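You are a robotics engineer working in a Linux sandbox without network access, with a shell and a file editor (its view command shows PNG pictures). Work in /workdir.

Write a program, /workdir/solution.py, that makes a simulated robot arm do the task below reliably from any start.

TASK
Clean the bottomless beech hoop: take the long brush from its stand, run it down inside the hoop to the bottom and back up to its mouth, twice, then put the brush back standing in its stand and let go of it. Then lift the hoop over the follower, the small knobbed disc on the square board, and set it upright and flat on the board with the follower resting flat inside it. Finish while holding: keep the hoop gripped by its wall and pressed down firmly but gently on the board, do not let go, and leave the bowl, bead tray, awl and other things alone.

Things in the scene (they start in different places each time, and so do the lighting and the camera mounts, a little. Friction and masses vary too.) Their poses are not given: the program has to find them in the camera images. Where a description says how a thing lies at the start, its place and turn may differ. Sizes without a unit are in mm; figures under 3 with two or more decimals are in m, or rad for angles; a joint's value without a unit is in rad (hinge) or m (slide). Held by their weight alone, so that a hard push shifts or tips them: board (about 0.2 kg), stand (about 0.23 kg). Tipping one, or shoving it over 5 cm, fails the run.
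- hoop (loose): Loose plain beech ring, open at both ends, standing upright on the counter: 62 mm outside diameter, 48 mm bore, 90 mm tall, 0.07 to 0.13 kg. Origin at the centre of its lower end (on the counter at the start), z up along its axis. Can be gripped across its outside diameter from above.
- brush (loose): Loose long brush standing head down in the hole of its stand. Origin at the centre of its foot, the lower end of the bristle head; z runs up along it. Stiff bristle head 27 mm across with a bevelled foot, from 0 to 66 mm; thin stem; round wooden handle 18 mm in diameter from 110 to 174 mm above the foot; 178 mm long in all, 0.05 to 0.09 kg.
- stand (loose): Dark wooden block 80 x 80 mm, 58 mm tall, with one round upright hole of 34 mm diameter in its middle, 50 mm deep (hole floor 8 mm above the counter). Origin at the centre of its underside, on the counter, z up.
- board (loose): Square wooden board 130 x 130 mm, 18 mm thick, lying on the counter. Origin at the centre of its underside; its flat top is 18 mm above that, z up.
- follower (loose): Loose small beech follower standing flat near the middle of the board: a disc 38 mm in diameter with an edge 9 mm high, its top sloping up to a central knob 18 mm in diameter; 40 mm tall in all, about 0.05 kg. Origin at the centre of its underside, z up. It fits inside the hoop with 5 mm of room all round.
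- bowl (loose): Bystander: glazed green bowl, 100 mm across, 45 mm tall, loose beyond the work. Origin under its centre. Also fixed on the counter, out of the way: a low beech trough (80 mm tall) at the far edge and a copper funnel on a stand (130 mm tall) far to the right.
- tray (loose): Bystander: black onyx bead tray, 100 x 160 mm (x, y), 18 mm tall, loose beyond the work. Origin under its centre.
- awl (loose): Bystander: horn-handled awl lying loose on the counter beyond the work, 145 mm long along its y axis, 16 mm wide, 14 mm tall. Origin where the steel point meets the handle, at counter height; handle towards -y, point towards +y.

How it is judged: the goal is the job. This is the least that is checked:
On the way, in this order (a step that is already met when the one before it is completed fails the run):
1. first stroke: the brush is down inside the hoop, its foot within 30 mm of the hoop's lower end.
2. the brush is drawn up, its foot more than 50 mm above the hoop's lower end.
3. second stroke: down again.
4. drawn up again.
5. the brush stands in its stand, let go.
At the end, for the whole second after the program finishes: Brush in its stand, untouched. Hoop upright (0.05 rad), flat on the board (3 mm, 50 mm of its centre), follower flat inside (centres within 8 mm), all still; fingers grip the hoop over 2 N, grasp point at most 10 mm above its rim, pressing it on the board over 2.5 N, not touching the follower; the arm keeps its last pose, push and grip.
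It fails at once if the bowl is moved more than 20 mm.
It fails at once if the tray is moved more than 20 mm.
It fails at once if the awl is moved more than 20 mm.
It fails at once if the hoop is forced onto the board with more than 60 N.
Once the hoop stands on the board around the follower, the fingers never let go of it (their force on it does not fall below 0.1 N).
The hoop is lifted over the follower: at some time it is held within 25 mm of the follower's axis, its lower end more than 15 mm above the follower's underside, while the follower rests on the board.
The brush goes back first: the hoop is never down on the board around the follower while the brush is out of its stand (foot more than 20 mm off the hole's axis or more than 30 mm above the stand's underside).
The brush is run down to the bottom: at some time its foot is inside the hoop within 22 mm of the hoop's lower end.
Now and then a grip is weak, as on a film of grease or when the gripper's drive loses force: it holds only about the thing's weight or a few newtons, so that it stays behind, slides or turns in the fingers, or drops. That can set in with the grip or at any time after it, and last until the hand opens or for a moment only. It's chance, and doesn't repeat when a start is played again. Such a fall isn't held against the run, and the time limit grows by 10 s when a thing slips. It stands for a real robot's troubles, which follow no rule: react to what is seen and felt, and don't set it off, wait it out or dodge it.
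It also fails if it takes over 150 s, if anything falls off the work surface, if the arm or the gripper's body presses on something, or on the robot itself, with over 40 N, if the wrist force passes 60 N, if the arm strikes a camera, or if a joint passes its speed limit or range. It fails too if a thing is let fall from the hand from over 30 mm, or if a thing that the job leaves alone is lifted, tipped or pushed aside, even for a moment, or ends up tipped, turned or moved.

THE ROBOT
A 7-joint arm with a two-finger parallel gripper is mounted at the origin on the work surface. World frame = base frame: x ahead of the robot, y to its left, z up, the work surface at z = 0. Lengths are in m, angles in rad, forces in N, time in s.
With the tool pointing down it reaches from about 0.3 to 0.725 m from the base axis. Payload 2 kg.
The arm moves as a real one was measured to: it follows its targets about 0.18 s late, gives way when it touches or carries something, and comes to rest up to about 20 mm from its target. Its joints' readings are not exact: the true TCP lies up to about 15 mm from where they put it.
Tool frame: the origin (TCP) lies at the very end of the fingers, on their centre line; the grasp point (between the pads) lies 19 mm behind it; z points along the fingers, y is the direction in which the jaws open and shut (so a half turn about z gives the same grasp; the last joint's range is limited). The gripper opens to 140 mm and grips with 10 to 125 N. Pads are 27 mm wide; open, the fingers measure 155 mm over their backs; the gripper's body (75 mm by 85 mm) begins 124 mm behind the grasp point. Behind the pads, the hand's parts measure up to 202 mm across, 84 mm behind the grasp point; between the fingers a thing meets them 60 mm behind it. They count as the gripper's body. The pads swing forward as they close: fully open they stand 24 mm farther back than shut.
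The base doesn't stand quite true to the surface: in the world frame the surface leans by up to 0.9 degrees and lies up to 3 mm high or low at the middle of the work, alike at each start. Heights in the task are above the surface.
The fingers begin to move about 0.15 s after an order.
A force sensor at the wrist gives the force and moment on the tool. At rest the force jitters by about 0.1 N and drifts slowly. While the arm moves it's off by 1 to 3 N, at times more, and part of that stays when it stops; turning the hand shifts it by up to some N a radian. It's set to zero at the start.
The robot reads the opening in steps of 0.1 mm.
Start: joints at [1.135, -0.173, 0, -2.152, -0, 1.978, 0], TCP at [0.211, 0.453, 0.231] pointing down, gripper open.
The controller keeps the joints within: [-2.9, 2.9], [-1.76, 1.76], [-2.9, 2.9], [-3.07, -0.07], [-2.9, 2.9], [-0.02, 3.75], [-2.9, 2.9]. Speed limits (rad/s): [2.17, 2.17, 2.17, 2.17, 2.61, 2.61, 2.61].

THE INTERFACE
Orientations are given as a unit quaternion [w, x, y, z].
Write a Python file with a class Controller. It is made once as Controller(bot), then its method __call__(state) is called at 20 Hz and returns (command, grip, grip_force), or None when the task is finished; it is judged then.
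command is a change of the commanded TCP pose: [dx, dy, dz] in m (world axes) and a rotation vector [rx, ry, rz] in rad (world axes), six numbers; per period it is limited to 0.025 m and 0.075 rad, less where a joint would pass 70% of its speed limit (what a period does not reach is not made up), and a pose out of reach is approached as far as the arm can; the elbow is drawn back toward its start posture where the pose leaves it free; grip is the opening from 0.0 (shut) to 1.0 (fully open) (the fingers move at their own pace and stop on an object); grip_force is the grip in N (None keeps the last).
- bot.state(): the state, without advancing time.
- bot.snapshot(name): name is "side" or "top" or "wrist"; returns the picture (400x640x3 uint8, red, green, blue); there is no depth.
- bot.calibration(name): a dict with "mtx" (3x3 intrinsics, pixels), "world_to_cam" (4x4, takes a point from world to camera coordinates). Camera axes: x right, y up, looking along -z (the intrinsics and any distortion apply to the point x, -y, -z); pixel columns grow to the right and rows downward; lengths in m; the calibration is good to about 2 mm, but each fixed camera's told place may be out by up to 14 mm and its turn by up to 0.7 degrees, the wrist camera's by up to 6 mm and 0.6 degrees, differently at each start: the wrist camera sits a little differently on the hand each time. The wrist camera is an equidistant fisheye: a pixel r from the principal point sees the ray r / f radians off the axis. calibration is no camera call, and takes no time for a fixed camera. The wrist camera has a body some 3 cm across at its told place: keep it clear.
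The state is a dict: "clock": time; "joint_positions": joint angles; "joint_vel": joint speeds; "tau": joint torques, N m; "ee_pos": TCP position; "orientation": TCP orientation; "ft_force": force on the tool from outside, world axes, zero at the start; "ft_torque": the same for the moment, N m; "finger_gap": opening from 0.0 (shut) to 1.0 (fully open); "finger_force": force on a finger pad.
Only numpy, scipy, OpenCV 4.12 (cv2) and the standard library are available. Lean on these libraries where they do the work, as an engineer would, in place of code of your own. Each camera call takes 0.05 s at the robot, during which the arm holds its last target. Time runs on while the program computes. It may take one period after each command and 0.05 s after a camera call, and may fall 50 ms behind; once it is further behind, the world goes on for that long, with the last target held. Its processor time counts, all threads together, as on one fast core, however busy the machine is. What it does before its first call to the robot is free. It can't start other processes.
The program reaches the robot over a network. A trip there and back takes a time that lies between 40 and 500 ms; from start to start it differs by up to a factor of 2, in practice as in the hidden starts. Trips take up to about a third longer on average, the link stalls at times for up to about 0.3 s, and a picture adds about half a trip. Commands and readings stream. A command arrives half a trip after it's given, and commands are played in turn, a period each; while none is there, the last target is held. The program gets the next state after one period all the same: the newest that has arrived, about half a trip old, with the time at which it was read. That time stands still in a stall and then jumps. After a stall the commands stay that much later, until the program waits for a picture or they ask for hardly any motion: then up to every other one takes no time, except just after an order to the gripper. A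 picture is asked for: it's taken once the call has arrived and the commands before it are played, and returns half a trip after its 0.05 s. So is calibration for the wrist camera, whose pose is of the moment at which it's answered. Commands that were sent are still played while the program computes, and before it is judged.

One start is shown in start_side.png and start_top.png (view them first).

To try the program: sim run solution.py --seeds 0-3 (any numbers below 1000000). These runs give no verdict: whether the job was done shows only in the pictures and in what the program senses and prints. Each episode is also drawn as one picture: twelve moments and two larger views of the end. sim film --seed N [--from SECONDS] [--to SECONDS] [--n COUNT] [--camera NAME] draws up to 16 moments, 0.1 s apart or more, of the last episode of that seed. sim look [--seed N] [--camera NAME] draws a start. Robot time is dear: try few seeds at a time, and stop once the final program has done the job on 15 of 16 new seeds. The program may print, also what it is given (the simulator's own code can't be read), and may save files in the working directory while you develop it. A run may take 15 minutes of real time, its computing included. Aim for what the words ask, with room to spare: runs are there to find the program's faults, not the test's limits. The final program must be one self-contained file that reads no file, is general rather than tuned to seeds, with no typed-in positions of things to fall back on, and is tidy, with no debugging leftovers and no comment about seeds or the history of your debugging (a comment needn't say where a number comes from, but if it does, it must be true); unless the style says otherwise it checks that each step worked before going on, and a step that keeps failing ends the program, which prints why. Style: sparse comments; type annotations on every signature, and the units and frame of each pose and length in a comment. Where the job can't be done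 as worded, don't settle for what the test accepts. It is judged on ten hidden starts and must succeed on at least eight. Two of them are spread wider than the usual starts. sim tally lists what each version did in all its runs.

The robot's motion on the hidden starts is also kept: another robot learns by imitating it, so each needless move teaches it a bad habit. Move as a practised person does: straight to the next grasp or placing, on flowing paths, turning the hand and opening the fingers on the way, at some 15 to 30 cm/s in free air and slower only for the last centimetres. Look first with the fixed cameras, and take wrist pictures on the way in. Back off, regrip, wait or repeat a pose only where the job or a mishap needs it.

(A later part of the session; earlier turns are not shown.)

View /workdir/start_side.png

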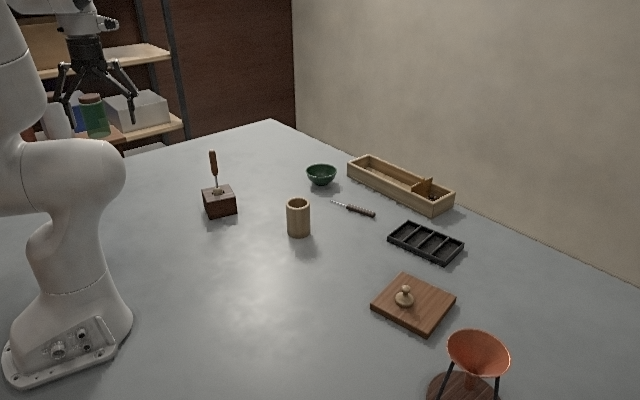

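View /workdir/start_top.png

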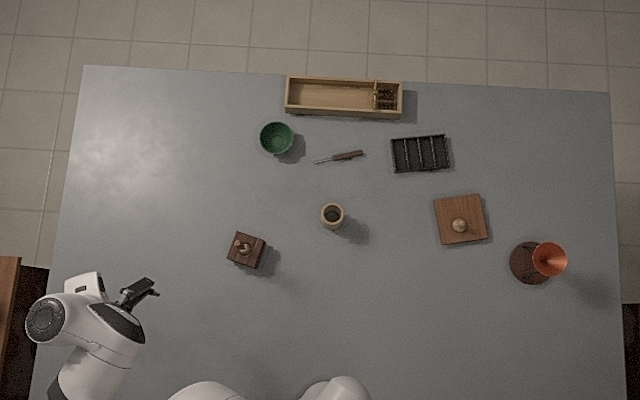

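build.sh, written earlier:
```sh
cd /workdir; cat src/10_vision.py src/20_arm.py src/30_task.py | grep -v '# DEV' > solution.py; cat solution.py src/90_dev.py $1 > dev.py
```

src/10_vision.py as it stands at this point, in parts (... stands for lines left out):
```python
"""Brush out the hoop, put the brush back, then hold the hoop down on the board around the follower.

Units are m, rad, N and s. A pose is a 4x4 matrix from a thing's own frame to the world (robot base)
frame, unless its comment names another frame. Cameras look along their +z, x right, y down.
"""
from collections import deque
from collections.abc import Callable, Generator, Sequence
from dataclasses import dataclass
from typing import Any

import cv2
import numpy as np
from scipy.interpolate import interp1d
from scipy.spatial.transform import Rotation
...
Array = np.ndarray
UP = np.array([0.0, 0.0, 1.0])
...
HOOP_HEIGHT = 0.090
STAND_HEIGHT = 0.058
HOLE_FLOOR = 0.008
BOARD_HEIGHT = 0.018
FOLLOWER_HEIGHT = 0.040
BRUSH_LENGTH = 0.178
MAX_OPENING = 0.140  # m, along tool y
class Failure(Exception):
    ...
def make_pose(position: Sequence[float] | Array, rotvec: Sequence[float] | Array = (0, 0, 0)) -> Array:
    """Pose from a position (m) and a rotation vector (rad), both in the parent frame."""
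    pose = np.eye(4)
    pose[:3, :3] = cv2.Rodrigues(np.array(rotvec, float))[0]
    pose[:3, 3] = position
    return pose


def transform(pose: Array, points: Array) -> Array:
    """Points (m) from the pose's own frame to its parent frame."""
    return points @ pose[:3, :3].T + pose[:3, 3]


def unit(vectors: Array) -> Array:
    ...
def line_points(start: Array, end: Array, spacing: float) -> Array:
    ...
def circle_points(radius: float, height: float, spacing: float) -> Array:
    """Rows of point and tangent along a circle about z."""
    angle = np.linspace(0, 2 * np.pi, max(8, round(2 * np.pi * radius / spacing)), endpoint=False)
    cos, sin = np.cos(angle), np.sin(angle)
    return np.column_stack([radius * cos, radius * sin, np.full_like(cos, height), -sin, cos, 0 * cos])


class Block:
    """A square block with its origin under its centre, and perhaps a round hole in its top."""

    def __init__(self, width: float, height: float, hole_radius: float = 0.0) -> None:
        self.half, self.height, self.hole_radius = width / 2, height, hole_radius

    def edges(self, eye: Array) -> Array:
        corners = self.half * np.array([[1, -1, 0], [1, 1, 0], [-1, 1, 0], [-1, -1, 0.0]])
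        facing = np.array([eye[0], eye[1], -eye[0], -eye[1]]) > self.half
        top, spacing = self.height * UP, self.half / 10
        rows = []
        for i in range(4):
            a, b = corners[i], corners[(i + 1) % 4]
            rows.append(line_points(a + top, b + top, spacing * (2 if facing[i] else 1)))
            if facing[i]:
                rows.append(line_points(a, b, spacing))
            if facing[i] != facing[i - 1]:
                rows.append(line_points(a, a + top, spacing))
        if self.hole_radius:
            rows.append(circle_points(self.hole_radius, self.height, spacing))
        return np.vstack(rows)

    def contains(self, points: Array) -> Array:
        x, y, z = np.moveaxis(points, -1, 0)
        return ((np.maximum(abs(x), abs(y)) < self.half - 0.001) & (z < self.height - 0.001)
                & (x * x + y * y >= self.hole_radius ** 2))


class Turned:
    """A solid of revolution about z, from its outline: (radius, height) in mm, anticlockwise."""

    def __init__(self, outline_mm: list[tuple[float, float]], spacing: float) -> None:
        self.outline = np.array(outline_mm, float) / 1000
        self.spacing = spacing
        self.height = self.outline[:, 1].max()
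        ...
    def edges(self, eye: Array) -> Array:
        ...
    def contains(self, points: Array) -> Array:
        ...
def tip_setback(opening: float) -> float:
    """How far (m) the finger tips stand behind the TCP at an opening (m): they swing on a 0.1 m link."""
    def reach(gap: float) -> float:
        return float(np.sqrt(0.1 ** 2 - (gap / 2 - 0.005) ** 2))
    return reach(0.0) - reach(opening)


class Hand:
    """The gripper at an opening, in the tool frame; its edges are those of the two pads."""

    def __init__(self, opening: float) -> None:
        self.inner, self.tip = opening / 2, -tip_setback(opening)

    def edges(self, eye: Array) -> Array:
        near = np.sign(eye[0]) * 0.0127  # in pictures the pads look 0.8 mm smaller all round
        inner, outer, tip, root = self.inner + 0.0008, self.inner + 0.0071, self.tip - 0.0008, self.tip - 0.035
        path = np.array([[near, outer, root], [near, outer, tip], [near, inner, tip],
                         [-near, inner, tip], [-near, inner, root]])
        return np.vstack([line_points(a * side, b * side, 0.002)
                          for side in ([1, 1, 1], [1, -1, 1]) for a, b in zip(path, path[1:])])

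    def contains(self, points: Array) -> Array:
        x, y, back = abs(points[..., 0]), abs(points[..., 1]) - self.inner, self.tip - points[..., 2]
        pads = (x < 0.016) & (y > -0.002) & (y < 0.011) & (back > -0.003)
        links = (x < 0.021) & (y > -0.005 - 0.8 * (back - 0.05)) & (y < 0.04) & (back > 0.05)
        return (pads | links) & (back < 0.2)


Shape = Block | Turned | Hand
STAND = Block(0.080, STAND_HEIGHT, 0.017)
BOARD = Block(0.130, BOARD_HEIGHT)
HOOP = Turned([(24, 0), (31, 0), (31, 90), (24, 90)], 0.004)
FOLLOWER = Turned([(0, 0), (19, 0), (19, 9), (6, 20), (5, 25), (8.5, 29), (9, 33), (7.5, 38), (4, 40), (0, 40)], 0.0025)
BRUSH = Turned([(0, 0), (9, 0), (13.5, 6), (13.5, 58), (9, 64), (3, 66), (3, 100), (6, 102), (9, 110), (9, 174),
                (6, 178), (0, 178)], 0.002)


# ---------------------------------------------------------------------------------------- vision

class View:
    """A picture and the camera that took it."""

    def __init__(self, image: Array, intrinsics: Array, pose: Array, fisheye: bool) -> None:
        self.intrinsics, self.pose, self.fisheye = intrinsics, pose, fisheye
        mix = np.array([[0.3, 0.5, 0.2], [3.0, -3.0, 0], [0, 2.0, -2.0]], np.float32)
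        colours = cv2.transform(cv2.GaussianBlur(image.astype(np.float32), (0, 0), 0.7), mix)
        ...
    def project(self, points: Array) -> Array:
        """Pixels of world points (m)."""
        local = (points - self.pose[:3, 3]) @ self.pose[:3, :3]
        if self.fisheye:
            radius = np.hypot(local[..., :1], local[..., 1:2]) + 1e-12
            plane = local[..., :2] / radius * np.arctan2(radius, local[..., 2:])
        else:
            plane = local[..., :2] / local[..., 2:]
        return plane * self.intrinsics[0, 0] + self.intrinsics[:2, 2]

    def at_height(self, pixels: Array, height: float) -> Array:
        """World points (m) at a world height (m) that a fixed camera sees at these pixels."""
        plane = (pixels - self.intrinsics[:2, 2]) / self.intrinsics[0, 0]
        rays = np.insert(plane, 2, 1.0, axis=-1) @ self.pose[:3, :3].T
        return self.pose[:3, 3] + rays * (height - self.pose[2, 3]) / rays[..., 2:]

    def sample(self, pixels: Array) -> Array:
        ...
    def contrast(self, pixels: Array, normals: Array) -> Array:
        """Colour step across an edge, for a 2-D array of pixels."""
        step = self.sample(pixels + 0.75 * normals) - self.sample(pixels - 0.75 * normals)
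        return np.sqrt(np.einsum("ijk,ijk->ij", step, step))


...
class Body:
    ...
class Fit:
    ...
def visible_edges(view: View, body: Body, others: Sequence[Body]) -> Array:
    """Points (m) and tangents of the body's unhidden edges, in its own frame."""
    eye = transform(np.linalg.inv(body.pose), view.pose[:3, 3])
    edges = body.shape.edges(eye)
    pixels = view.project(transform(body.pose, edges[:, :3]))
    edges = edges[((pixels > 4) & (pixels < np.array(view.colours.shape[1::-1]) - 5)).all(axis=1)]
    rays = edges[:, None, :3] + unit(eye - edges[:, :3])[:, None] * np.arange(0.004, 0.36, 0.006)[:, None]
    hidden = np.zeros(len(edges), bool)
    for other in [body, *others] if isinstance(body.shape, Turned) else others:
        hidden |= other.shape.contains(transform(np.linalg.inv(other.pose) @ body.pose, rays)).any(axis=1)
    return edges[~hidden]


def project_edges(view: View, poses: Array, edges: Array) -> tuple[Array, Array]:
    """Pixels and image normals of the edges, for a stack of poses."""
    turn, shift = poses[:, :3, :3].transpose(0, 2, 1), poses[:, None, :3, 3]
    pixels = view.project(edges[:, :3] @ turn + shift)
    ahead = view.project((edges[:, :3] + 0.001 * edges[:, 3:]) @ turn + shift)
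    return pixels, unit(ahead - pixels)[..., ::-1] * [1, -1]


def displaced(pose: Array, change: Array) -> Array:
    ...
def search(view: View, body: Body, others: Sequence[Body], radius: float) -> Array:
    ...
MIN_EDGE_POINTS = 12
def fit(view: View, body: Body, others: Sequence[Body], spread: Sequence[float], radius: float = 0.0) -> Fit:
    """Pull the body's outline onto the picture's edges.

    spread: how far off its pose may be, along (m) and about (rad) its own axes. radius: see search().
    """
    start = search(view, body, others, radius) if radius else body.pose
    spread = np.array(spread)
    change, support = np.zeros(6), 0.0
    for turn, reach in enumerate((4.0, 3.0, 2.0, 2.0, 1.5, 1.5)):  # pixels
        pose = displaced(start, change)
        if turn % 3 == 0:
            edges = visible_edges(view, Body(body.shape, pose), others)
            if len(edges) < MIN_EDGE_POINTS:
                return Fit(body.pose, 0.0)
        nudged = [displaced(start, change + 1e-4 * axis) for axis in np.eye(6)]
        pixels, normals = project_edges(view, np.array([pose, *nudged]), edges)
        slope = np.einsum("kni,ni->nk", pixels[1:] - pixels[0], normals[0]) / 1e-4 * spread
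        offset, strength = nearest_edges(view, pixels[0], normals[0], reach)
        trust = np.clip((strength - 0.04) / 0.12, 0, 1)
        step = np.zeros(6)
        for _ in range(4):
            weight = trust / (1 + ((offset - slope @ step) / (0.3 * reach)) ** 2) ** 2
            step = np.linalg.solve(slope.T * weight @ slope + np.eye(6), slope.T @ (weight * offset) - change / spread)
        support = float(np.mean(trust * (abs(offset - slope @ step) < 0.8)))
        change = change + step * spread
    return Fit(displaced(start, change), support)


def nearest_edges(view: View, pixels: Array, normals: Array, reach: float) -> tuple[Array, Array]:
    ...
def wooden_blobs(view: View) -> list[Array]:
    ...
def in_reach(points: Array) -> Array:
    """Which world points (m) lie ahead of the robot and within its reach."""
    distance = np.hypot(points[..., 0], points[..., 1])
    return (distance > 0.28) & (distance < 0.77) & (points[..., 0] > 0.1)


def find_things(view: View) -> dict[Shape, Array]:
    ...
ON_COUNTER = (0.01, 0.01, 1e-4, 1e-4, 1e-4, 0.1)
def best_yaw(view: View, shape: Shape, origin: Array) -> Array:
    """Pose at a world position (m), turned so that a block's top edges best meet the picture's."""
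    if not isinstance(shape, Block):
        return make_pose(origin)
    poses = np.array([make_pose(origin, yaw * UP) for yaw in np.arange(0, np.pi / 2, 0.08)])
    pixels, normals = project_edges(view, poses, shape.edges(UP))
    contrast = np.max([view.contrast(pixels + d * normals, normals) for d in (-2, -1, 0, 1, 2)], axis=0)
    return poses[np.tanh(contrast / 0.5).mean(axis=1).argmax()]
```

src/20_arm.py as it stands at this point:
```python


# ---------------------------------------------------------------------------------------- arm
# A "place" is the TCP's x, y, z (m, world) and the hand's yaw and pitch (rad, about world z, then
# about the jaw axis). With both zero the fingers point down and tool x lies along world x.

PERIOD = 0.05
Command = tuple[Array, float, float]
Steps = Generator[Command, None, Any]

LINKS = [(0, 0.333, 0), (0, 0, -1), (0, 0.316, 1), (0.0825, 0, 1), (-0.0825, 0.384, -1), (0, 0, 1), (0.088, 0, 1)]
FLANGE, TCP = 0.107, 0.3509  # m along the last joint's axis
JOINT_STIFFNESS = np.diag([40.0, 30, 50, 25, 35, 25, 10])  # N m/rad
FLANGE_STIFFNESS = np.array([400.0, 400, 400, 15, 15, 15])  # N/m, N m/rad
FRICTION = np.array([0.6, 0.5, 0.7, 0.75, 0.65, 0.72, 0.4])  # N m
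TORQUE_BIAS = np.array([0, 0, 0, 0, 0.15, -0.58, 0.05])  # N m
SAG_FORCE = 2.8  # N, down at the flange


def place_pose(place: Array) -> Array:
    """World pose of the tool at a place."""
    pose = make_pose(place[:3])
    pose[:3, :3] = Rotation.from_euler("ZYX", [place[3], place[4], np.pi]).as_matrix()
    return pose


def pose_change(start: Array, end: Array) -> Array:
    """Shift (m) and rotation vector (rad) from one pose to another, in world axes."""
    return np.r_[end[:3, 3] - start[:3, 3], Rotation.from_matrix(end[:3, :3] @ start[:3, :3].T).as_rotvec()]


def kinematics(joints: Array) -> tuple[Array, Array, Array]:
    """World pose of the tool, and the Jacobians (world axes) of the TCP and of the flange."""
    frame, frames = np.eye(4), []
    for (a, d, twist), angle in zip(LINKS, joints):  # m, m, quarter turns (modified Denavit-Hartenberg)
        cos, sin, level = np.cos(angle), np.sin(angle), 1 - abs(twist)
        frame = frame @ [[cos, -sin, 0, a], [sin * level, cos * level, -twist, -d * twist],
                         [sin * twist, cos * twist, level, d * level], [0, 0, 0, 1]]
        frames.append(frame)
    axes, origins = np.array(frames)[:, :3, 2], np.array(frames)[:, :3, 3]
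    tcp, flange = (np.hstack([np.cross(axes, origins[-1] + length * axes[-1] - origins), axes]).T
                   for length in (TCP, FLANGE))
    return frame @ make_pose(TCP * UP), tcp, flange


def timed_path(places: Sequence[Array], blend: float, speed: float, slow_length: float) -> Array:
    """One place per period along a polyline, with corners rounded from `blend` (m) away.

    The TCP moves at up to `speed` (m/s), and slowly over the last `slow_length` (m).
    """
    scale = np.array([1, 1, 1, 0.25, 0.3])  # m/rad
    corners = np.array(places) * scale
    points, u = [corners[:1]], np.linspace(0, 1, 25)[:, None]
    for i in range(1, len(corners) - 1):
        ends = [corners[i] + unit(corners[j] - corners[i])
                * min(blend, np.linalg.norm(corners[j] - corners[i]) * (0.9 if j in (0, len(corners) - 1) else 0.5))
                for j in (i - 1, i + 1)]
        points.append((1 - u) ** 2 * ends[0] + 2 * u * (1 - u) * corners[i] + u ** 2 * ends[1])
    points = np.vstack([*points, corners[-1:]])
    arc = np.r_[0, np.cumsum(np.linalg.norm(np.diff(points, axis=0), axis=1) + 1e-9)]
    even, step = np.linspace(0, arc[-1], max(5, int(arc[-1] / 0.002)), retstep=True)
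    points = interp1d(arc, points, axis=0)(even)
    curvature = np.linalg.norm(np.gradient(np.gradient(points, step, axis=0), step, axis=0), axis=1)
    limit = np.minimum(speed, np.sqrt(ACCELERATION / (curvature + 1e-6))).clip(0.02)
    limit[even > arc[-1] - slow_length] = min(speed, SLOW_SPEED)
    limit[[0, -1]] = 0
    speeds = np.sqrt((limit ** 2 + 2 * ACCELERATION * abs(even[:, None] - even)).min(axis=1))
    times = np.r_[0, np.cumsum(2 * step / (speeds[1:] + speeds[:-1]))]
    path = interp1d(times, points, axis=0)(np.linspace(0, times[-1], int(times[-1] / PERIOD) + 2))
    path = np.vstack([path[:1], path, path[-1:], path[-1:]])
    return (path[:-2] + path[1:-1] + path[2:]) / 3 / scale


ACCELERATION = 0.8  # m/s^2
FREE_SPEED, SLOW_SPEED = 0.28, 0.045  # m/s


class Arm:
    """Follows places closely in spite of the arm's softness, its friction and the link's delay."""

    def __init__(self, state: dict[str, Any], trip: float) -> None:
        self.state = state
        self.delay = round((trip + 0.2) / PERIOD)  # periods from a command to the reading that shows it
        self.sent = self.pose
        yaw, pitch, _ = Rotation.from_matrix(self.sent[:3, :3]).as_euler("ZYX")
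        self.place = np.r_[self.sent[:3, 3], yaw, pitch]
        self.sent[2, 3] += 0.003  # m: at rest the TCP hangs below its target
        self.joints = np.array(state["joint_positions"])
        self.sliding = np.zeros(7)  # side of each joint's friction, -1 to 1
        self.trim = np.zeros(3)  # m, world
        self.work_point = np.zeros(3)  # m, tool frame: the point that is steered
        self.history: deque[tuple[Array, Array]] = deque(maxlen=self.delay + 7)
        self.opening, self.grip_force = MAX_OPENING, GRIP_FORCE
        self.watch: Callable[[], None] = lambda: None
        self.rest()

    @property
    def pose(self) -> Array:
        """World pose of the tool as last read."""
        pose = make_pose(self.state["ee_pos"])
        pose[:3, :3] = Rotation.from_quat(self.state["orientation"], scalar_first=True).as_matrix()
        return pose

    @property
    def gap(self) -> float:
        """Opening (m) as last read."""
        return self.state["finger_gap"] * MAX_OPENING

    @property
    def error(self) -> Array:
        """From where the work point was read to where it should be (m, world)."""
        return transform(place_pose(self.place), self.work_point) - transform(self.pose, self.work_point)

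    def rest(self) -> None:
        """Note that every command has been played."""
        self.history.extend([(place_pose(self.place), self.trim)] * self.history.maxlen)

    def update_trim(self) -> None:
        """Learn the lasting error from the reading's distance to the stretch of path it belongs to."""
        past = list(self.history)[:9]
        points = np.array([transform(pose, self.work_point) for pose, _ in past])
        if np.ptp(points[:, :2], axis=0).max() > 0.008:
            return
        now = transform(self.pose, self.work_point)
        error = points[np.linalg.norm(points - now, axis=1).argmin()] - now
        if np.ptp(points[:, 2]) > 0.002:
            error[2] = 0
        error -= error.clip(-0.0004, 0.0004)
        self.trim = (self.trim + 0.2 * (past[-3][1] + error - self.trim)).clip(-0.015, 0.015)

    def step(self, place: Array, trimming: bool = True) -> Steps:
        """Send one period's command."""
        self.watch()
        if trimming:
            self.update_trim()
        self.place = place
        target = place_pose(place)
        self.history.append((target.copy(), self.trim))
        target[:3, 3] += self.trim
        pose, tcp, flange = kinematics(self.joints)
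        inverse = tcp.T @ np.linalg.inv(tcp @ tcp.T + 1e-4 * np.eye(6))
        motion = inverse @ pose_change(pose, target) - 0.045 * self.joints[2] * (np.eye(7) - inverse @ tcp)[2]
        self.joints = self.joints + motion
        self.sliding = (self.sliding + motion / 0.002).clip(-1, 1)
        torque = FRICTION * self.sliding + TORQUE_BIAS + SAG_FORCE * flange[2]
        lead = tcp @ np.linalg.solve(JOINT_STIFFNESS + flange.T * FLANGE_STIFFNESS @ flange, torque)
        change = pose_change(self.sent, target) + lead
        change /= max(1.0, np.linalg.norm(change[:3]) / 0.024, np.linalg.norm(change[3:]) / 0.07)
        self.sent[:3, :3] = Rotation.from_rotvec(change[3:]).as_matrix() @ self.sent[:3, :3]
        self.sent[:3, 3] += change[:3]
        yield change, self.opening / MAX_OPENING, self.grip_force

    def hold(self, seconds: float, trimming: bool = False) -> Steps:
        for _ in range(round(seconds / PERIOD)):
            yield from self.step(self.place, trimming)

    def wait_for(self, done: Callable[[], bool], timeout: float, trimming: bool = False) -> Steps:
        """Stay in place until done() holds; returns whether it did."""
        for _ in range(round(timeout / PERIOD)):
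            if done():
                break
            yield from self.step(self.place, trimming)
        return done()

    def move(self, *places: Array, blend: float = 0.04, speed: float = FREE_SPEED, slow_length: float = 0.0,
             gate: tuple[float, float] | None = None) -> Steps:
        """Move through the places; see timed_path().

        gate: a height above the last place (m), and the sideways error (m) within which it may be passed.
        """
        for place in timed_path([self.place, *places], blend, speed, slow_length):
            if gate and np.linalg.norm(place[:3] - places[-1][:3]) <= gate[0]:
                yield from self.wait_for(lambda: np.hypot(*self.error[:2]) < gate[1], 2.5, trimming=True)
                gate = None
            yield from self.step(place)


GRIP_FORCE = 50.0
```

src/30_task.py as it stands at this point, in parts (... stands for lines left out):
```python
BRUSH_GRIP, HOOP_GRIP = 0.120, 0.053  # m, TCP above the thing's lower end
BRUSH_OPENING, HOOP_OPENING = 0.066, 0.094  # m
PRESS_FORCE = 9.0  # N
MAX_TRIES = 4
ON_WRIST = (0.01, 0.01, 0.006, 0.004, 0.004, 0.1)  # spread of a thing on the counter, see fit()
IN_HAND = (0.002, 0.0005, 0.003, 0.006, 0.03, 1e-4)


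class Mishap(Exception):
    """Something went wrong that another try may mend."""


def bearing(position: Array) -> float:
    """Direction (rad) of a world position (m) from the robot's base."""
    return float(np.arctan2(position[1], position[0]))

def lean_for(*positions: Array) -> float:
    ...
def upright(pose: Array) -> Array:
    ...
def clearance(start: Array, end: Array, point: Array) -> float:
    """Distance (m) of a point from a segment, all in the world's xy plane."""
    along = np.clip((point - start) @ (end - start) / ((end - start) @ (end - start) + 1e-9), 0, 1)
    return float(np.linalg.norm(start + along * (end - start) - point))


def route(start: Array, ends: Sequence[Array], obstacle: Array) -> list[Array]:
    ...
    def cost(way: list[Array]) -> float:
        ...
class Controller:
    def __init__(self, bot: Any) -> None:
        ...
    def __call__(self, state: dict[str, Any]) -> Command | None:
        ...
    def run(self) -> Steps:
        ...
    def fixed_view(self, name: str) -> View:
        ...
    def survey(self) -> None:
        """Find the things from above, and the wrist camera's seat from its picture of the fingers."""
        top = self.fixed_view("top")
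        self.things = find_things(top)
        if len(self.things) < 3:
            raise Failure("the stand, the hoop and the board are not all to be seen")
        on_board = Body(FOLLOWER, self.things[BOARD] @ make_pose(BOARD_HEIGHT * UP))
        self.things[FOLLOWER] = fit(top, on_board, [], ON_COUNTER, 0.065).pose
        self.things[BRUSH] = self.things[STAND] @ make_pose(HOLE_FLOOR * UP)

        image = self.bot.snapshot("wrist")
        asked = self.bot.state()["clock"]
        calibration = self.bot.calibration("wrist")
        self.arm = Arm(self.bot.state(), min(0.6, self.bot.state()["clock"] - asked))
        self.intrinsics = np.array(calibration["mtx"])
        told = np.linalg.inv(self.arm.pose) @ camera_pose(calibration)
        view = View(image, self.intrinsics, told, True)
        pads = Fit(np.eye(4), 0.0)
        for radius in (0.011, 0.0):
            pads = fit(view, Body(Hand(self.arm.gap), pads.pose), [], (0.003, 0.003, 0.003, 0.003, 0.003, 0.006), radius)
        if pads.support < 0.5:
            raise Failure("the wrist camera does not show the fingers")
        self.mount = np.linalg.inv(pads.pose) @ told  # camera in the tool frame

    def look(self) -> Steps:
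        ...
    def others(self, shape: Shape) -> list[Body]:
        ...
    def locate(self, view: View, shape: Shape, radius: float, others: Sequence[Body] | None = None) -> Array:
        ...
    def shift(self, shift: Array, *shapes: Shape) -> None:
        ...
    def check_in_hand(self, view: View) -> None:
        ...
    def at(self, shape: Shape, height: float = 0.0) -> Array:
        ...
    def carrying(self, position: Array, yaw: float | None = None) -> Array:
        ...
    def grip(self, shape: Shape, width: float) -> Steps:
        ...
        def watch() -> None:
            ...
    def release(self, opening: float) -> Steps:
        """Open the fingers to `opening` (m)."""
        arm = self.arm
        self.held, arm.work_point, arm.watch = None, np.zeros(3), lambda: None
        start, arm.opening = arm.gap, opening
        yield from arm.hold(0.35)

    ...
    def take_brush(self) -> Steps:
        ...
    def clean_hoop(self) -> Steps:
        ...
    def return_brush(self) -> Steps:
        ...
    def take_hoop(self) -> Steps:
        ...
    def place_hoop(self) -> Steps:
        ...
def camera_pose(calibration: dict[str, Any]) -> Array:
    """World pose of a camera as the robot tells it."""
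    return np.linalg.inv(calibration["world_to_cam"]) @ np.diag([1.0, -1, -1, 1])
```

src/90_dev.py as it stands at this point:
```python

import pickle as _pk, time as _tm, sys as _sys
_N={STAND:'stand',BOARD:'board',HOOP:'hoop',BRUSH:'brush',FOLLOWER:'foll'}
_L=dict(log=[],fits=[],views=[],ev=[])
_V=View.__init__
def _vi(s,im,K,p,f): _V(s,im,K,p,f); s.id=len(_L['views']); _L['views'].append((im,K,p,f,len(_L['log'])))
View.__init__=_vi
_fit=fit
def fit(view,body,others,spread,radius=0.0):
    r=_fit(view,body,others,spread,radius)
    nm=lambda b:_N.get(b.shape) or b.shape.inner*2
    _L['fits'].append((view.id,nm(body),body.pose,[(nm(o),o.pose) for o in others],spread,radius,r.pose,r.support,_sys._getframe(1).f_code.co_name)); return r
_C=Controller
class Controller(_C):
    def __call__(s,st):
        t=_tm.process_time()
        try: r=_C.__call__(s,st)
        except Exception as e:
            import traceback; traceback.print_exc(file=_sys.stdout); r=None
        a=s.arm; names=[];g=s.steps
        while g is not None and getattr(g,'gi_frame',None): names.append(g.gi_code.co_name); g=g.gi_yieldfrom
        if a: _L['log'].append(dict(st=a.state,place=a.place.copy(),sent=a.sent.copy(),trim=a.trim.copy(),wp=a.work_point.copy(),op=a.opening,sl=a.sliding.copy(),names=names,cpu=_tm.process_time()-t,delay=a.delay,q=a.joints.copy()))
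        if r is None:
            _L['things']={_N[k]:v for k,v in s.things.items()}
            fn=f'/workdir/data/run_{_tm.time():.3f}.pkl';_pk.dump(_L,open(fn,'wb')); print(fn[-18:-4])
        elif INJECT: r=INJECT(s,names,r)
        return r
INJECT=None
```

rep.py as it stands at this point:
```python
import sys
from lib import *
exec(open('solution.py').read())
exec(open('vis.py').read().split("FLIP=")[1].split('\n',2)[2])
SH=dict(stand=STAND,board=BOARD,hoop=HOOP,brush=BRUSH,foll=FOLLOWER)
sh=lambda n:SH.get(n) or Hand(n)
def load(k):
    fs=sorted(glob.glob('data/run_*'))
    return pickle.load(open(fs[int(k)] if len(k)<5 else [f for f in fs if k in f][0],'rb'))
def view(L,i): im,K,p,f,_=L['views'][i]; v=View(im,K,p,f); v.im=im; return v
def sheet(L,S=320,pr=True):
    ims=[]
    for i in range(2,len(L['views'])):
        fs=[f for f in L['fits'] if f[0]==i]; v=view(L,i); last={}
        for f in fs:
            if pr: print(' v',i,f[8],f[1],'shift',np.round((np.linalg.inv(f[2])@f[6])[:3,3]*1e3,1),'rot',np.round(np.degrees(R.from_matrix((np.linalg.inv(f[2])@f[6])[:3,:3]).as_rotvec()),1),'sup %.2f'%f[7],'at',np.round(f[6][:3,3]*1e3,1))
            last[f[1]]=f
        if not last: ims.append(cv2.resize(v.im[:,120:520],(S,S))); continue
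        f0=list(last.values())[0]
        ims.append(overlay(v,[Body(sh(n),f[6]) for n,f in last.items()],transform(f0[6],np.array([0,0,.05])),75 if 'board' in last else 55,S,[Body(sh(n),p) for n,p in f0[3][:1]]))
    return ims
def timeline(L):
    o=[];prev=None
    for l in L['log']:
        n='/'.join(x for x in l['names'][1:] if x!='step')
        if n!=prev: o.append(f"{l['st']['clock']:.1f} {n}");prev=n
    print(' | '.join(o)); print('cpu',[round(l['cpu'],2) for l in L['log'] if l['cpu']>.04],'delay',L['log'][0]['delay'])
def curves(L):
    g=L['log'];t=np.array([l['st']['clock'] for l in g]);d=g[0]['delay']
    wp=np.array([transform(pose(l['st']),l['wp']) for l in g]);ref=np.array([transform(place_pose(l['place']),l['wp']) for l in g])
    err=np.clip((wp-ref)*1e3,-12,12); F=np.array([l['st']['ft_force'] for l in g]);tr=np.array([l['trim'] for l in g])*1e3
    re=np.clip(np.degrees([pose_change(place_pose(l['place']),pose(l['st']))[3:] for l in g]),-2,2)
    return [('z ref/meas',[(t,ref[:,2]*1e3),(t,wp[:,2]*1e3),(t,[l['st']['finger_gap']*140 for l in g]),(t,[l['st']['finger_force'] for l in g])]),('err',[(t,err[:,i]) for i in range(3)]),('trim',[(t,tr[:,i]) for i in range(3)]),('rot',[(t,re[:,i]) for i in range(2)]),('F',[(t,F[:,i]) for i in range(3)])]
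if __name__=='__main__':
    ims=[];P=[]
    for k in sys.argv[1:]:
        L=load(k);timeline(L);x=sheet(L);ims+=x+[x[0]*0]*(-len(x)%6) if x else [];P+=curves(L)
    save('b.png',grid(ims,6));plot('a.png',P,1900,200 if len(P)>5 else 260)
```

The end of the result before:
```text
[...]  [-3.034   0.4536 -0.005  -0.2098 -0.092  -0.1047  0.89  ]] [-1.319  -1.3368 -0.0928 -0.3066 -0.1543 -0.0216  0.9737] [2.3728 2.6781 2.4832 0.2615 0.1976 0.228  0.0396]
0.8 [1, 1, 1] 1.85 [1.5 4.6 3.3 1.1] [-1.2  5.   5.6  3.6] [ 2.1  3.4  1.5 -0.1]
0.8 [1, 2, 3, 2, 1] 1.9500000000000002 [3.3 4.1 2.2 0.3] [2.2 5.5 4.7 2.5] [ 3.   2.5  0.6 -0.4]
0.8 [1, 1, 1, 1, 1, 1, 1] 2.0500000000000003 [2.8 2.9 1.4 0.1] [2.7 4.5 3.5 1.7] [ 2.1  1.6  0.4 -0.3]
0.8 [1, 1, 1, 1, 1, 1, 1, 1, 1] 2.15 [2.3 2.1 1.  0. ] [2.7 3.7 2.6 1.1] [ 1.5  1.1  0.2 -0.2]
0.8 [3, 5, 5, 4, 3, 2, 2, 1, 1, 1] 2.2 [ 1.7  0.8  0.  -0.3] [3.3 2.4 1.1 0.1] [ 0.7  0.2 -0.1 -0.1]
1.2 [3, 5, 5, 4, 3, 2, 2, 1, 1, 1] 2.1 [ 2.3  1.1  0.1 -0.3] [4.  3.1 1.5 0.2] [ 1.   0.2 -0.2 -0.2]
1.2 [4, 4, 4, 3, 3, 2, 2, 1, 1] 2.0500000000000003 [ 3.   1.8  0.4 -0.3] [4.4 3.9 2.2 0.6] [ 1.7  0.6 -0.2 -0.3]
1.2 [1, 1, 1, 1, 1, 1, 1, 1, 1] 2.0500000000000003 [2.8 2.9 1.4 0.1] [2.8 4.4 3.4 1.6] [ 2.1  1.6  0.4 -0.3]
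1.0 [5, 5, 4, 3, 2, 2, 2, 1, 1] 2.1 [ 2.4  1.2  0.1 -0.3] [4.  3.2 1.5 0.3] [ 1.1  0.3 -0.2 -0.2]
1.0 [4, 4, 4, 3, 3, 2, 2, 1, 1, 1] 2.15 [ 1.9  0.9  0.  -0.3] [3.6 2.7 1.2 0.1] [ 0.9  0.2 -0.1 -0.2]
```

```bash
cd /workdir; cat > src/10_vision.py <<'E'
"""Brush out the hoop, put the brush back, then hold the hoop down on the board around the follower.

Units are m, rad, N and s. A pose is a 4x4 matrix from a thing's own frame to the world (robot base)
frame, unless its comment names another frame. Cameras look along their +z, x right, y down.
"""
from collections import deque
from collections.abc import Callable, Generator, Sequence
from dataclasses import dataclass
from typing import Any

import cv2
import numpy as np
from scipy.interpolate import interp1d
from scipy.spatial.transform import Rotation

cv2.setNumThreads(1)

Array = np.ndarray
UP = np.array([0.0, 0.0, 1.0])


def make_pose(position: Sequence[float] | Array, rotvec: Sequence[float] | Array = (0, 0, 0)) -> Array:
    """Pose from a position (m) and a rotation vector (rad), both in the parent frame."""
    pose = np.eye(4)
    pose[:3, :3] = cv2.Rodrigues(np.array(rotvec, float))[0]
    pose[:3, 3] = position
    return pose


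def transform(pose: Array, points: Array) -> Array:
    """Points (m) from the pose's own frame to its parent frame."""
    return points @ pose[:3, :3].T + pose[:3, 3]


def unit(vectors: Array) -> Array:
    return vectors / (np.linalg.norm(vectors, axis=-1, keepdims=True) + 1e-12)


def heading(angle: float) -> Array:
    """Level unit vector at an angle (rad) from x."""
    return np.array([np.cos(angle), np.sin(angle), 0.0])


def bearing(vector: Array) -> float:
    """Angle (rad) of a vector from x, about z."""
    return float(np.arctan2(vector[1], vector[0]))


def aimed(pose: Array, axis: Array, own_axis: Array = UP) -> Array:
    """The pose, turned about its origin until an axis of its own points along a world axis."""
    result = pose.copy()
    result[:3, :3] = Rotation.align_vectors(axis, pose[:3, :3] @ own_axis)[0].as_matrix() @ pose[:3, :3]
    return result


# ------------------------------------------------------------------------------------------ shapes
# Lengths are in m, in the shape's own frame. edges() gives rows of point and tangent along the
# edges that face an eye; contains() tells which points lie inside.

def line_points(start: Array, end: Array, spacing: float) -> Array:
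    count = max(1, round(np.linalg.norm(end - start) / spacing))
    along = (np.arange(count)[:, None] + 0.5) / count
    return np.hstack([start + along * (end - start), np.tile(unit(end - start), (count, 1))])


def circle_points(radius: float, height: float, spacing: float) -> Array:
    angle = np.linspace(0, 2 * np.pi, max(8, round(2 * np.pi * radius / spacing)), endpoint=False)
    cos, sin = np.cos(angle), np.sin(angle)
    return np.column_stack([radius * cos, radius * sin, np.full_like(cos, height), -sin, cos, 0 * cos])


class Block:
    """A square block with its origin under its centre, and perhaps a round hole in its top."""

    def __init__(self, name: str, width: float, height: float, hole_radius: float = 0.0) -> None:
        self.name, self.radius, self.height, self.hole_radius = name, width / 2, height, hole_radius

    def edges(self, eye: Array) -> Array:
        corners = self.radius * np.array([[1, -1, 0], [1, 1, 0], [-1, 1, 0], [-1, -1, 0.0]])
        facing = np.array([eye[0], eye[1], -eye[0], -eye[1]]) > self.radius
        top, spacing = self.height * UP, self.radius / 10
        rows = []
        for i in range(4):
            a, b = corners[i], corners[(i + 1) % 4]
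            rows.append(line_points(a + top, b + top, spacing * (2 if facing[i] else 1)))
            if facing[i]:
                rows.append(line_points(a, b, spacing * 2))
            if facing[i] != facing[i - 1]:
                rows.append(line_points(a, a + top, spacing * 4))
        if self.hole_radius:
            rows.append(circle_points(self.hole_radius, self.height, spacing * 1.5))
        return np.vstack(rows)

    def contains(self, points: Array) -> Array:
        x, y, z = np.moveaxis(points, -1, 0)
        return ((np.maximum(abs(x), abs(y)) < self.radius - 0.001) & (z > 0) & (z < self.height - 0.001)
                & (x * x + y * y >= self.hole_radius ** 2))


class Turned:
    """A solid of revolution about z, from its outline: (radius, height) in mm, anticlockwise."""

    def __init__(self, name: str, outline_mm: list[tuple[float, float]], spacing: float) -> None:
        self.name, self.spacing = name, spacing
        self.outline = np.array(outline_mm, float) / 1000
        self.radius, self.height = self.outline.max(axis=0)
        self.normals = unit(np.roll(self.outline, -1, 0) - self.outline)[:, ::-1] * [1, -1]
        self.circles = [circle_points(r, z, spacing) for r, z in self.outline]
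        section = np.zeros((400, 80), np.uint8)  # 0.5 mm cells
        cv2.fillPoly(section, [np.round(self.outline * 2000).astype(np.int32) + [0, 2]], 1)
        self.section = cv2.erode(section, np.ones((3, 3), np.uint8)).astype(bool)

    def edges(self, eye: Array) -> Array:
        rows = []
        for i, (r, z) in enumerate(self.outline):
            normal, before = self.normals[i], self.normals[i - 1]
            if r > 0:
                circle = self.circles[i]
                sight = np.column_stack([circle[:, :2] @ eye[:2] / r - r, eye[2] - circle[:, 2]])
                front, front_before = sight @ normal > 0, sight @ before > 0
                sharp = normal @ before < 0.62
                rows.append(circle[front | front_before if sharp else front != front_before])
            if normal[0] > 0.1:
                r_next, z_next = self.outline[i + 1]
                cos = (r - normal[1] / normal[0] * (eye[2] - z)) / (np.hypot(*eye[:2]) + 1e-9)
                for side in (1, -1) if abs(cos) < 1 else ():
                    out = heading(bearing(eye) + side * np.arccos(cos))
                    rows.append(line_points(r * out + z * UP, r_next * out + z_next * UP, 2 * self.spacing))
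        return np.vstack(rows)

    def contains(self, points: Array) -> Array:
        row = np.clip(points[..., 2] * 2000 + 2.5, 0, 399).astype(int)
        column = np.clip(np.hypot(points[..., 0], points[..., 1]) * 2000 + 0.5, 0, 79).astype(int)
        return self.section[row, column]


class Hand:
    """The gripper at an opening, in the tool frame; its edges are those of the two pads."""

    def __init__(self, opening: float) -> None:
        self.inner = opening / 2
        self.tip = np.sqrt(0.1 ** 2 - (self.inner - 0.005) ** 2) - 0.1  # the pads swing back as they open

    def edges(self, eye: Array) -> Array:
        near = np.sign(eye[0]) * 0.0127  # in pictures the pads look 0.8 mm smaller all round
        inner, outer, tip, root = self.inner + 0.0008, self.inner + 0.0071, self.tip - 0.0008, self.tip - 0.035
        path = np.array([[near, outer, root], [near, outer, tip], [near, inner, tip],
                         [-near, inner, tip], [-near, inner, root]])
        return np.vstack([line_points(a * side, b * side, 0.002)
                          for side in ([1, 1, 1], [1, -1, 1]) for a, b in zip(path, path[1:])])

    def contains(self, points: Array) -> Array:
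        x, y, back = abs(points[..., 0]), abs(points[..., 1]) - self.inner, self.tip - points[..., 2]
        pads = (x < 0.016) & (y > -0.002) & (y < 0.011) & (back > -0.003)
        links = (x < 0.021) & (y > -0.005 - 0.8 * (back - 0.05)) & (y < 0.04) & (back > 0.05)
        return (pads | links) & (back < 0.2)


Thing = Block | Turned
STAND = Block("stand", 0.080, 0.058, 0.017)
BOARD = Block("board", 0.130, 0.018)
HOOP = Turned("hoop", [(24, 0), (31, 0), (31, 90), (24, 90)], 0.004)
FOLLOWER = Turned("follower", [(0, 0), (19, 0), (19, 9), (6, 20), (5, 25), (8.5, 29), (9, 33), (7.5, 38), (4, 40),
                               (0, 40)], 0.0025)
BRUSH = Turned("brush", [(0, 0), (9, 0), (13.5, 6), (13.5, 58), (9, 64), (3, 66), (3, 100), (6, 102), (9, 110),
                         (9, 174), (6.5, 178), (0, 178)], 0.002)
HOLE_FLOOR = 0.008  # m above the stand's underside
BORE_RADIUS = 0.024  # m, of the hoop


# ------------------------------------------------------------------------------------------ vision

MIN_EDGE_POINTS = 12
# How far off a pose may be, along (m) and about (rad) the thing's own axes.
LEVEL = (0.01, 0.01, 1e-4, 1e-4, 1e-4, 0.1)
STANDING = (0.01, 0.01, 0.008, 0.015, 0.015, 0.1)
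LOOSE = (0.01, 0.01, 0.003, 0.08, 0.08, 1e-4)
LYING = (0.01, 0.002, 0.01, 0.03, 0.1, 1e-4)  # own y points up
STRAIGHT = (0.001, 0.001, 0.001, 0.015, 0.015, 1e-4)
IN_HAND = (0.002, 0.0005, 0.003, 0.005, 0.015, 1e-4)  # own y along the jaws
MOUNT = (0.004, 0.004, 0.004, 0.008, 0.008, 0.01)


class View:
    """A picture and the camera that took it."""

    def __init__(self, image: Array, intrinsics: Array, pose: Array, fisheye: bool) -> None:
        self.intrinsics, self.pose, self.fisheye = intrinsics, pose, fisheye
        mix = np.array([[0.3, 0.5, 0.2], [3.0, -3.0, 0], [0, 2.0, -2.0]], np.float32)
        colours = cv2.transform(cv2.GaussianBlur(image.astype(np.float32), (0, 0), 0.7), mix)
        light = cv2.blur(cv2.blur(colours[..., 0], (15, 15)), (15, 15)) + 30
        self.colours = colours / light[..., None]  # brightness, redness, yellowness

    def project(self, points: Array) -> Array:
        """Pixels of world points (m)."""
        local = (points - self.pose[:3, 3]) @ self.pose[:3, :3]
        if self.fisheye:
            radius = np.hypot(local[..., :1], local[..., 1:2]) + 1e-12
            plane = local[..., :2] / radius * np.arctan2(radius, local[..., 2:])
        else:
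            plane = local[..., :2] / local[..., 2:]
        return plane * self.intrinsics[0, 0] + self.intrinsics[:2, 2]

    def at_height(self, pixels: Array, height: float) -> Array:
        """World points (m) at a world height (m) that a fixed camera sees at these pixels."""
        plane = (pixels - self.intrinsics[:2, 2]) / self.intrinsics[0, 0]
        rays = np.insert(plane, 2, 1.0, axis=-1) @ self.pose[:3, :3].T
        return self.pose[:3, 3] + rays * (height - self.pose[2, 3]) / rays[..., 2:]

    def pixel_size(self, point: Array) -> float:
        """Width (m) of a pixel at a world point (m)."""
        return float(np.linalg.norm(point - self.pose[:3, 3]) / self.intrinsics[0, 0])

    def contrast(self, pixels: Array, normals: Array) -> Array:
        """Colour step across an edge, for a 2-D array of pixels."""
        ahead, behind = (cv2.remap(self.colours, (pixels + side * normals).astype(np.float32), None,
                                   cv2.INTER_LINEAR, borderMode=cv2.BORDER_REPLICATE) for side in (0.75, -0.75))
        return np.sqrt(np.einsum("ijk,ijk->ij", ahead - behind, ahead - behind))


@dataclass
class Body:
    shape: Thing | Hand
    pose: Array


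@dataclass
class Fit:
    pose: Array
    support: float  # how much of the visible outline lies on edges in the picture, 0 to 1


def best(fits: Sequence[Fit]) -> Fit:
    return max(fits, key=lambda found: found.support)


def visible_edges(view: View, body: Body, others: Sequence[Body]) -> Array:
    """Points (m) and tangents of the body's unhidden edges, in its own frame."""
    eye = transform(np.linalg.inv(body.pose), view.pose[:3, 3])
    edges = body.shape.edges(eye)
    pixels = view.project(transform(body.pose, edges[:, :3]))
    edges = edges[((pixels > 4) & (pixels < np.array(view.colours.shape[1::-1]) - 5)).all(axis=1)]
    rays = edges[:, None, :3] + unit(eye - edges[:, :3])[:, None] * np.arange(0.004, 0.36, 0.006)[:, None]
    hidden = np.zeros(len(edges), bool)
    for other in [body, *others] if isinstance(body.shape, Turned) else others:
        hidden |= other.shape.contains(transform(np.linalg.inv(other.pose) @ body.pose, rays)).any(axis=1)
    return edges[~hidden]


def project_edges(view: View, poses: Array, edges: Array) -> tuple[Array, Array]:
    """Pixels and image normals of the edges, for a stack of poses."""
    turn, shift = poses[:, :3, :3].transpose(0, 2, 1), poses[:, None, :3, 3]
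    pixels = view.project(edges[:, :3] @ turn + shift)
    ahead = view.project((edges[:, :3] + 0.001 * edges[:, 3:]) @ turn + shift)
    return pixels, unit(ahead - pixels)[..., ::-1] * [1, -1]


def search(view: View, body: Body, others: Sequence[Body], radius: float) -> Fit:
    """The level shift, of up to `radius` (m), at which the body's outline best meets the picture's edges."""
    edges = visible_edges(view, body, others)
    if len(edges) < MIN_EDGE_POINTS:
        return Fit(body.pose, 0.0)
    step = 1.5 * view.pixel_size(body.pose[:3, 3])
    ticks = step * np.arange(-int(radius / step), int(radius / step) + 1)
    shifts = np.stack(np.meshgrid(ticks, ticks), -1).reshape(-1, 2)
    shifts = shifts[np.hypot(*shifts.T) <= radius]
    poses = np.array([make_pose(nudge) @ body.pose for nudge in ([0, 0, 0], [0.001, 0, 0], [0, 0.001, 0])])
    pixels, normals = project_edges(view, poses, edges[::max(1, len(edges) // 50)])
    moved = pixels[0] + (1000 * shifts @ (pixels[1:] - pixels[0]).reshape(2, -1)).reshape(len(shifts), -1, 2)
    score = np.tanh(view.contrast(moved, normals[0]) / 0.25).mean(axis=1)
    return Fit(make_pose([*shifts[score.argmax()], 0]) @ body.pose, score.max())


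def nearest_edges(view: View, pixels: Array, normals: Array, reach: float) -> tuple[Array, Array]:
    """Offset (pixels, along the normal) and contrast of the best edge within reach of each pixel."""
    offsets = np.arange(-reach - 1, reach + 1.01, 0.5)
    profile = view.contrast(pixels[:, None] + offsets[:, None] * normals[:, None], normals[:, None])
    left, middle, right = profile[:, :-2], profile[:, 1:-1], profile[:, 2:]
    peaks = middle * ((middle >= left) & (middle > right))
    peak = (peaks * np.exp(-0.5 * (offsets[1:-1] / reach) ** 2)).argmax(axis=1)
    a, b, c, strength = (values[np.arange(len(peak)), peak] for values in (left, middle, right, peaks))
    return offsets[1:-1][peak] + np.clip(0.25 * (c - a) / np.maximum(2 * b - a - c, 1e-6), -0.25, 0.25), strength


def fit(view: View, body: Body, others: Sequence[Body], spread: Sequence[float]) -> Fit:
    """Pull the body's outline onto the picture's edges; `others` may hide parts of it."""
    def displaced(by: Array) -> Array:
        return body.pose @ make_pose(by[:3], by[3:])

    change, support = np.zeros(6), 0.0
    for turn, reach in enumerate((4.0, 3.0, 3.0, 2.0, 2.0, 1.5, 1.5)):  # pixels
        if turn % 4 == 0:
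            edges = visible_edges(view, Body(body.shape, displaced(change)), others)
            if len(edges) < MIN_EDGE_POINTS:
                return Fit(body.pose, 0.0)
        poses = np.array([displaced(change + 1e-4 * axis) for axis in np.eye(7, 6, -1)])
        pixels, normals = project_edges(view, poses, edges)
        slope = np.einsum("kni,ni->nk", pixels[1:] - pixels[0], normals[0]) / 1e-4 * spread
        offset, strength = nearest_edges(view, pixels[0], normals[0], reach)
        trust = np.clip((strength - 0.04) / 0.12, 0, 1)
        step = np.zeros(6)
        for _ in range(4):
            weight = trust / (1 + ((offset - slope @ step) / (0.5 * reach)) ** 2) ** 2
            step = np.linalg.solve(slope.T * weight @ slope + np.eye(6),
                                   slope.T @ (weight * offset) - change / spread)
        support = float(np.mean(trust * np.exp(-0.5 * ((offset - slope @ step) / 0.8) ** 2)))
        change = change + step * spread
    return Fit(displaced(change), support)


def fit_among(view: View, shape: Thing, poses: Sequence[Array], others: Sequence[Body],
              spread: Sequence[float], radius: float = 0.0) -> Fit:
    """The best fit from several guesses at the pose, each searched within `radius` (m)."""
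    guesses = sorted((search(view, Body(shape, pose), others, radius) for pose in poses), key=lambda g: -g.support)
    return best([fit(view, Body(shape, guess.pose), others, spread) for guess in guesses[:6]])


def in_reach(points: Array) -> Array:
    """Which world points (m) lie ahead of the robot and within its reach."""
    distance = np.hypot(points[..., 0], points[..., 1])
    return (distance > 0.28) & (distance < 0.77) & (points[..., 0] > 0.1)


def wooden_spots(view: View) -> list[tuple[Array, float]]:
    """Centre (pixels) and half width (m) of each wooden patch within reach of the arm, seen from the top."""
    warmth = view.colours[..., 1] / 3 + view.colours[..., 2] / 4
    rows, columns = np.mgrid[0:warmth.shape[0]:8, 0:warmth.shape[1]:8]
    counter = np.median(warmth[::8, ::8][in_reach(view.at_height(np.stack([columns, rows], -1), 0.0))])
    mask = cv2.morphologyEx((warmth > counter + 0.05).astype(np.uint8), cv2.MORPH_CLOSE, np.ones((3, 3), np.uint8))
    cv2.drawContours(mask, [c for c in cv2.findContours(mask, cv2.RETR_LIST, cv2.CHAIN_APPROX_SIMPLE)[0]
                            if cv2.contourArea(c) < 500], -1, 1, cv2.FILLED)
    depth = cv2.distanceTransform(mask, cv2.DIST_L2, 5)
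    peaks = (depth > 6) & (depth >= cv2.dilate(depth, np.ones((21, 21), np.uint8)) - 0.5)
    return [(centre, depth[round(centre[1]), round(centre[0])] * view.pixel_size(view.at_height(centre, 0.04)))
            for centre in cv2.connectedComponentsWithStats(peaks.astype(np.uint8))[3][1:]
            if in_reach(view.at_height(centre, 0.04))]


def best_yaw(view: View, shape: Thing, origin: Array) -> Array:
    """Pose at a world position (m), turned so that a block's top edges best meet the picture's."""
    if not isinstance(shape, Block):
        return make_pose(origin)
    poses = np.array([make_pose(origin, yaw * UP) for yaw in np.arange(0, np.pi / 2, 0.08)])
    pixels, normals = project_edges(view, poses, shape.edges(UP))
    contrast = np.max([view.contrast(pixels + d * normals, normals) for d in (-2, -1, 0, 1, 2)], axis=0)
    return poses[np.tanh(contrast / 0.5).mean(axis=1).argmax()]


def find_things(view: View) -> dict[Thing, Array]:
    """Poses of those of stand, hoop, board and follower that stand in the top camera's picture."""
    candidates = []
    for centre, half_width in wooden_spots(view):
        for shape in (BOARD, STAND, HOOP):
            if -0.012 < half_width - shape.radius < 0.018:
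                guess = best_yaw(view, shape, view.at_height(centre, shape.height / 2) * [1, 1, 0])
                candidates.append((shape, fit_among(view, shape, [guess], [], LEVEL, 0.014)))
    things: dict[Thing, Array] = {}
    for shape, found in sorted(candidates, key=lambda candidate: -candidate[1].support):
        if shape not in things and found.support > (0.55 if shape is HOOP else 0.38) and all(
                np.linalg.norm(found.pose[:2, 3] - other[:2, 3]) > 0.06 for other in things.values()):
            things[shape] = found.pose
    if BOARD in things:
        found = fit_among(view, FOLLOWER, [things[BOARD] @ make_pose(BOARD.height * UP)], [], LEVEL, 0.065)
        if found.support > 0.3:
            things[FOLLOWER] = found.pose
    return things


def lying_pose(shape: Turned, centre: Array, angle: float) -> Array:
    """Pose of a thing lying over a world point (m) of the counter, its top towards a bearing (rad)."""
    axis = heading(angle)
    pose = make_pose(centre + shape.radius * UP - shape.height / 2 * axis)
    pose[:3, :3] = np.column_stack([np.cross(UP, axis), UP, axis])
    return pose


def find_fallen(change: View, shape: Turned) -> Fit:
    """Where a dropped thing lies or stands, from what has changed in the top camera's picture."""
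    size = np.linalg.norm(change.colours[..., 1:], axis=-1)
    mask = cv2.dilate(cv2.morphologyEx((size > 0.2).astype(np.uint8), cv2.MORPH_OPEN, np.ones((3, 3), np.uint8)),
                      np.ones((5, 5), np.uint8))
    _, _, stats, centres = cv2.connectedComponentsWithStats(mask)
    fits = [Fit(np.eye(4), 0.0)]
    spots = [change.at_height(centres[i], shape.radius) * [1, 1, 0] for i in np.argsort(-stats[1:, -1]) + 1]
    for spot in [spot for spot in spots if in_reach(spot)][:4]:
        angles = np.arange(0, 2 * np.pi, 0.09)
        fits.append(fit_among(change, shape, [lying_pose(shape, spot, a) for a in angles], [], LYING, 0.07))
        fits.append(fit_among(change, shape, [make_pose(spot + h * UP) for h in (0, BOARD.height)], [], LOOSE, 0.07))
    return best(fits)


def leaning_poses(floor: Array, play: float, height: float) -> list[Array]:
    """Ways for the brush to stand in a round well: `floor` is its pose, `play` (m) the room
    around the head, and `height` (m) where above the floor a leaning head meets the wall."""
    poses = [floor]
    for angle in np.arange(0, 2 * np.pi, 0.26 if play > 0.005 else 0.52):
        out = heading(angle)
        poses.append(floor @ make_pose(play / 2 * out))
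        for foot in np.linspace(-1.2, 1, 6 if play > 0.005 else 4) * play:
            poses.append(floor @ make_pose(foot * out, np.cross(UP, out) * (play - foot) / height))
    return poses
E
cat > src/20_arm.py <<'E'


# --------------------------------------------------------------------------------------------- arm
# A "place" is the TCP's x, y, z (m, world) and the hand's yaw, pitch and roll (rad, about z, then
# y, then x). With all three zero the fingers point down and tool x lies along world x.

Command = tuple[Array, float, float]
Steps = Generator[Command, None, Any]

PERIOD = 0.05  # s
FREE_SPEED, NEAR_SPEED, SLOW_SPEED = 0.29, 0.16, 0.05  # m/s
ACCELERATION = 0.9  # m/s^2
BRISK = (1, 2, 2, 1)  # smoothing of the progress along a path, a weight per period
STEADY = (3, 5, 5, 4, 3, 2, 2, 1, 1, 1)  # the same, shaped so that the arm stops without swinging
MAX_OPENING = 0.140  # m, along tool y
GRIP_FORCE = 45.0  # N

# Modified Denavit-Hartenberg a (m), d (m) and twist (quarter turns).
LINKS = [(0, 0.333, 0), (0, 0, -1), (0, 0.316, 1), (0.0825, 0, 1), (-0.0825, 0.384, -1), (0, 0, 1), (0.088, 0, 1)]
FLANGE, TCP = 0.107, 0.3509  # m along the last joint's axis
JOINT_LIMITS = np.array([[-2.9, -1.76, -2.9, -3.07, -2.9, -0.02, -2.9], [2.9, 1.76, 2.9, -0.6, 2.9, 3.75, 2.9]])
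# A model of the arm's impedance and friction, for feedforward.
JOINT_STIFFNESS = np.diag([40.0, 30, 50, 25, 35, 25, 10])  # N m/rad
JOINT_DAMPING = np.diag([4.0, 6, 5, 5, 3, 2, 1])  # N m s/rad
FLANGE_STIFFNESS = np.array([400.0, 400, 400, 15, 15, 15])  # N/m, N m/rad
FLANGE_DAMPING = np.array([37.0, 37, 37, 2, 2, 2])  # N s/m, N m s/rad
EVEN_LAG = 0.11  # s
FRICTION = np.array([0.6, 0.5, 0.7, 0.75, 0.65, 0.72, 0.4])  # N m
TORQUE_BIAS = np.array([0, 0, 0, 0, 0.15, -0.58, 0.05])  # N m
SAG_FORCE = 2.8  # N, down at the flange


def place_pose(place: Array) -> Array:
    """World pose of the tool at a place."""
    pose = make_pose(place[:3])
    pose[:3, :3] = Rotation.from_euler("ZYX", place[3:] + [0, 0, np.pi]).as_matrix()
    return pose


def pose_place(pose: Array, near_yaw: float) -> Array:
    """Place of a world pose of the tool, with its yaw within half a turn of `near_yaw` (rad)."""
    yaw, pitch, roll = Rotation.from_matrix(pose[:3, :3] * [1, -1, -1]).as_euler("ZYX")
    return np.r_[pose[:3, 3], near_yaw + (yaw - near_yaw + np.pi) % (2 * np.pi) - np.pi, pitch, roll]


def raised(place: Array, height: float) -> Array:
    """The place, `height` (m) higher."""
    return place + [0, 0, height, 0, 0, 0]


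def pose_change(start: Array, end: Array) -> Array:
    """Shift (m) and rotation vector (rad) from one pose to another, in world axes."""
    return np.r_[end[:3, 3] - start[:3, 3], Rotation.from_matrix(end[:3, :3] @ start[:3, :3].T).as_rotvec()]


def kinematics(joints: Array) -> tuple[Array, Array, Array]:
    """World pose of the tool, and the Jacobians (world axes) of the TCP and of the flange."""
    frame, frames = np.eye(4), []
    for (a, d, twist), angle in zip(LINKS, joints):
        cos, sin, level = np.cos(angle), np.sin(angle), 1 - abs(twist)
        frame = frame @ [[cos, -sin, 0, a], [sin * level, cos * level, -twist, -d * twist],
                         [sin * twist, cos * twist, level, d * level], [0, 0, 0, 1]]
        frames.append(frame)
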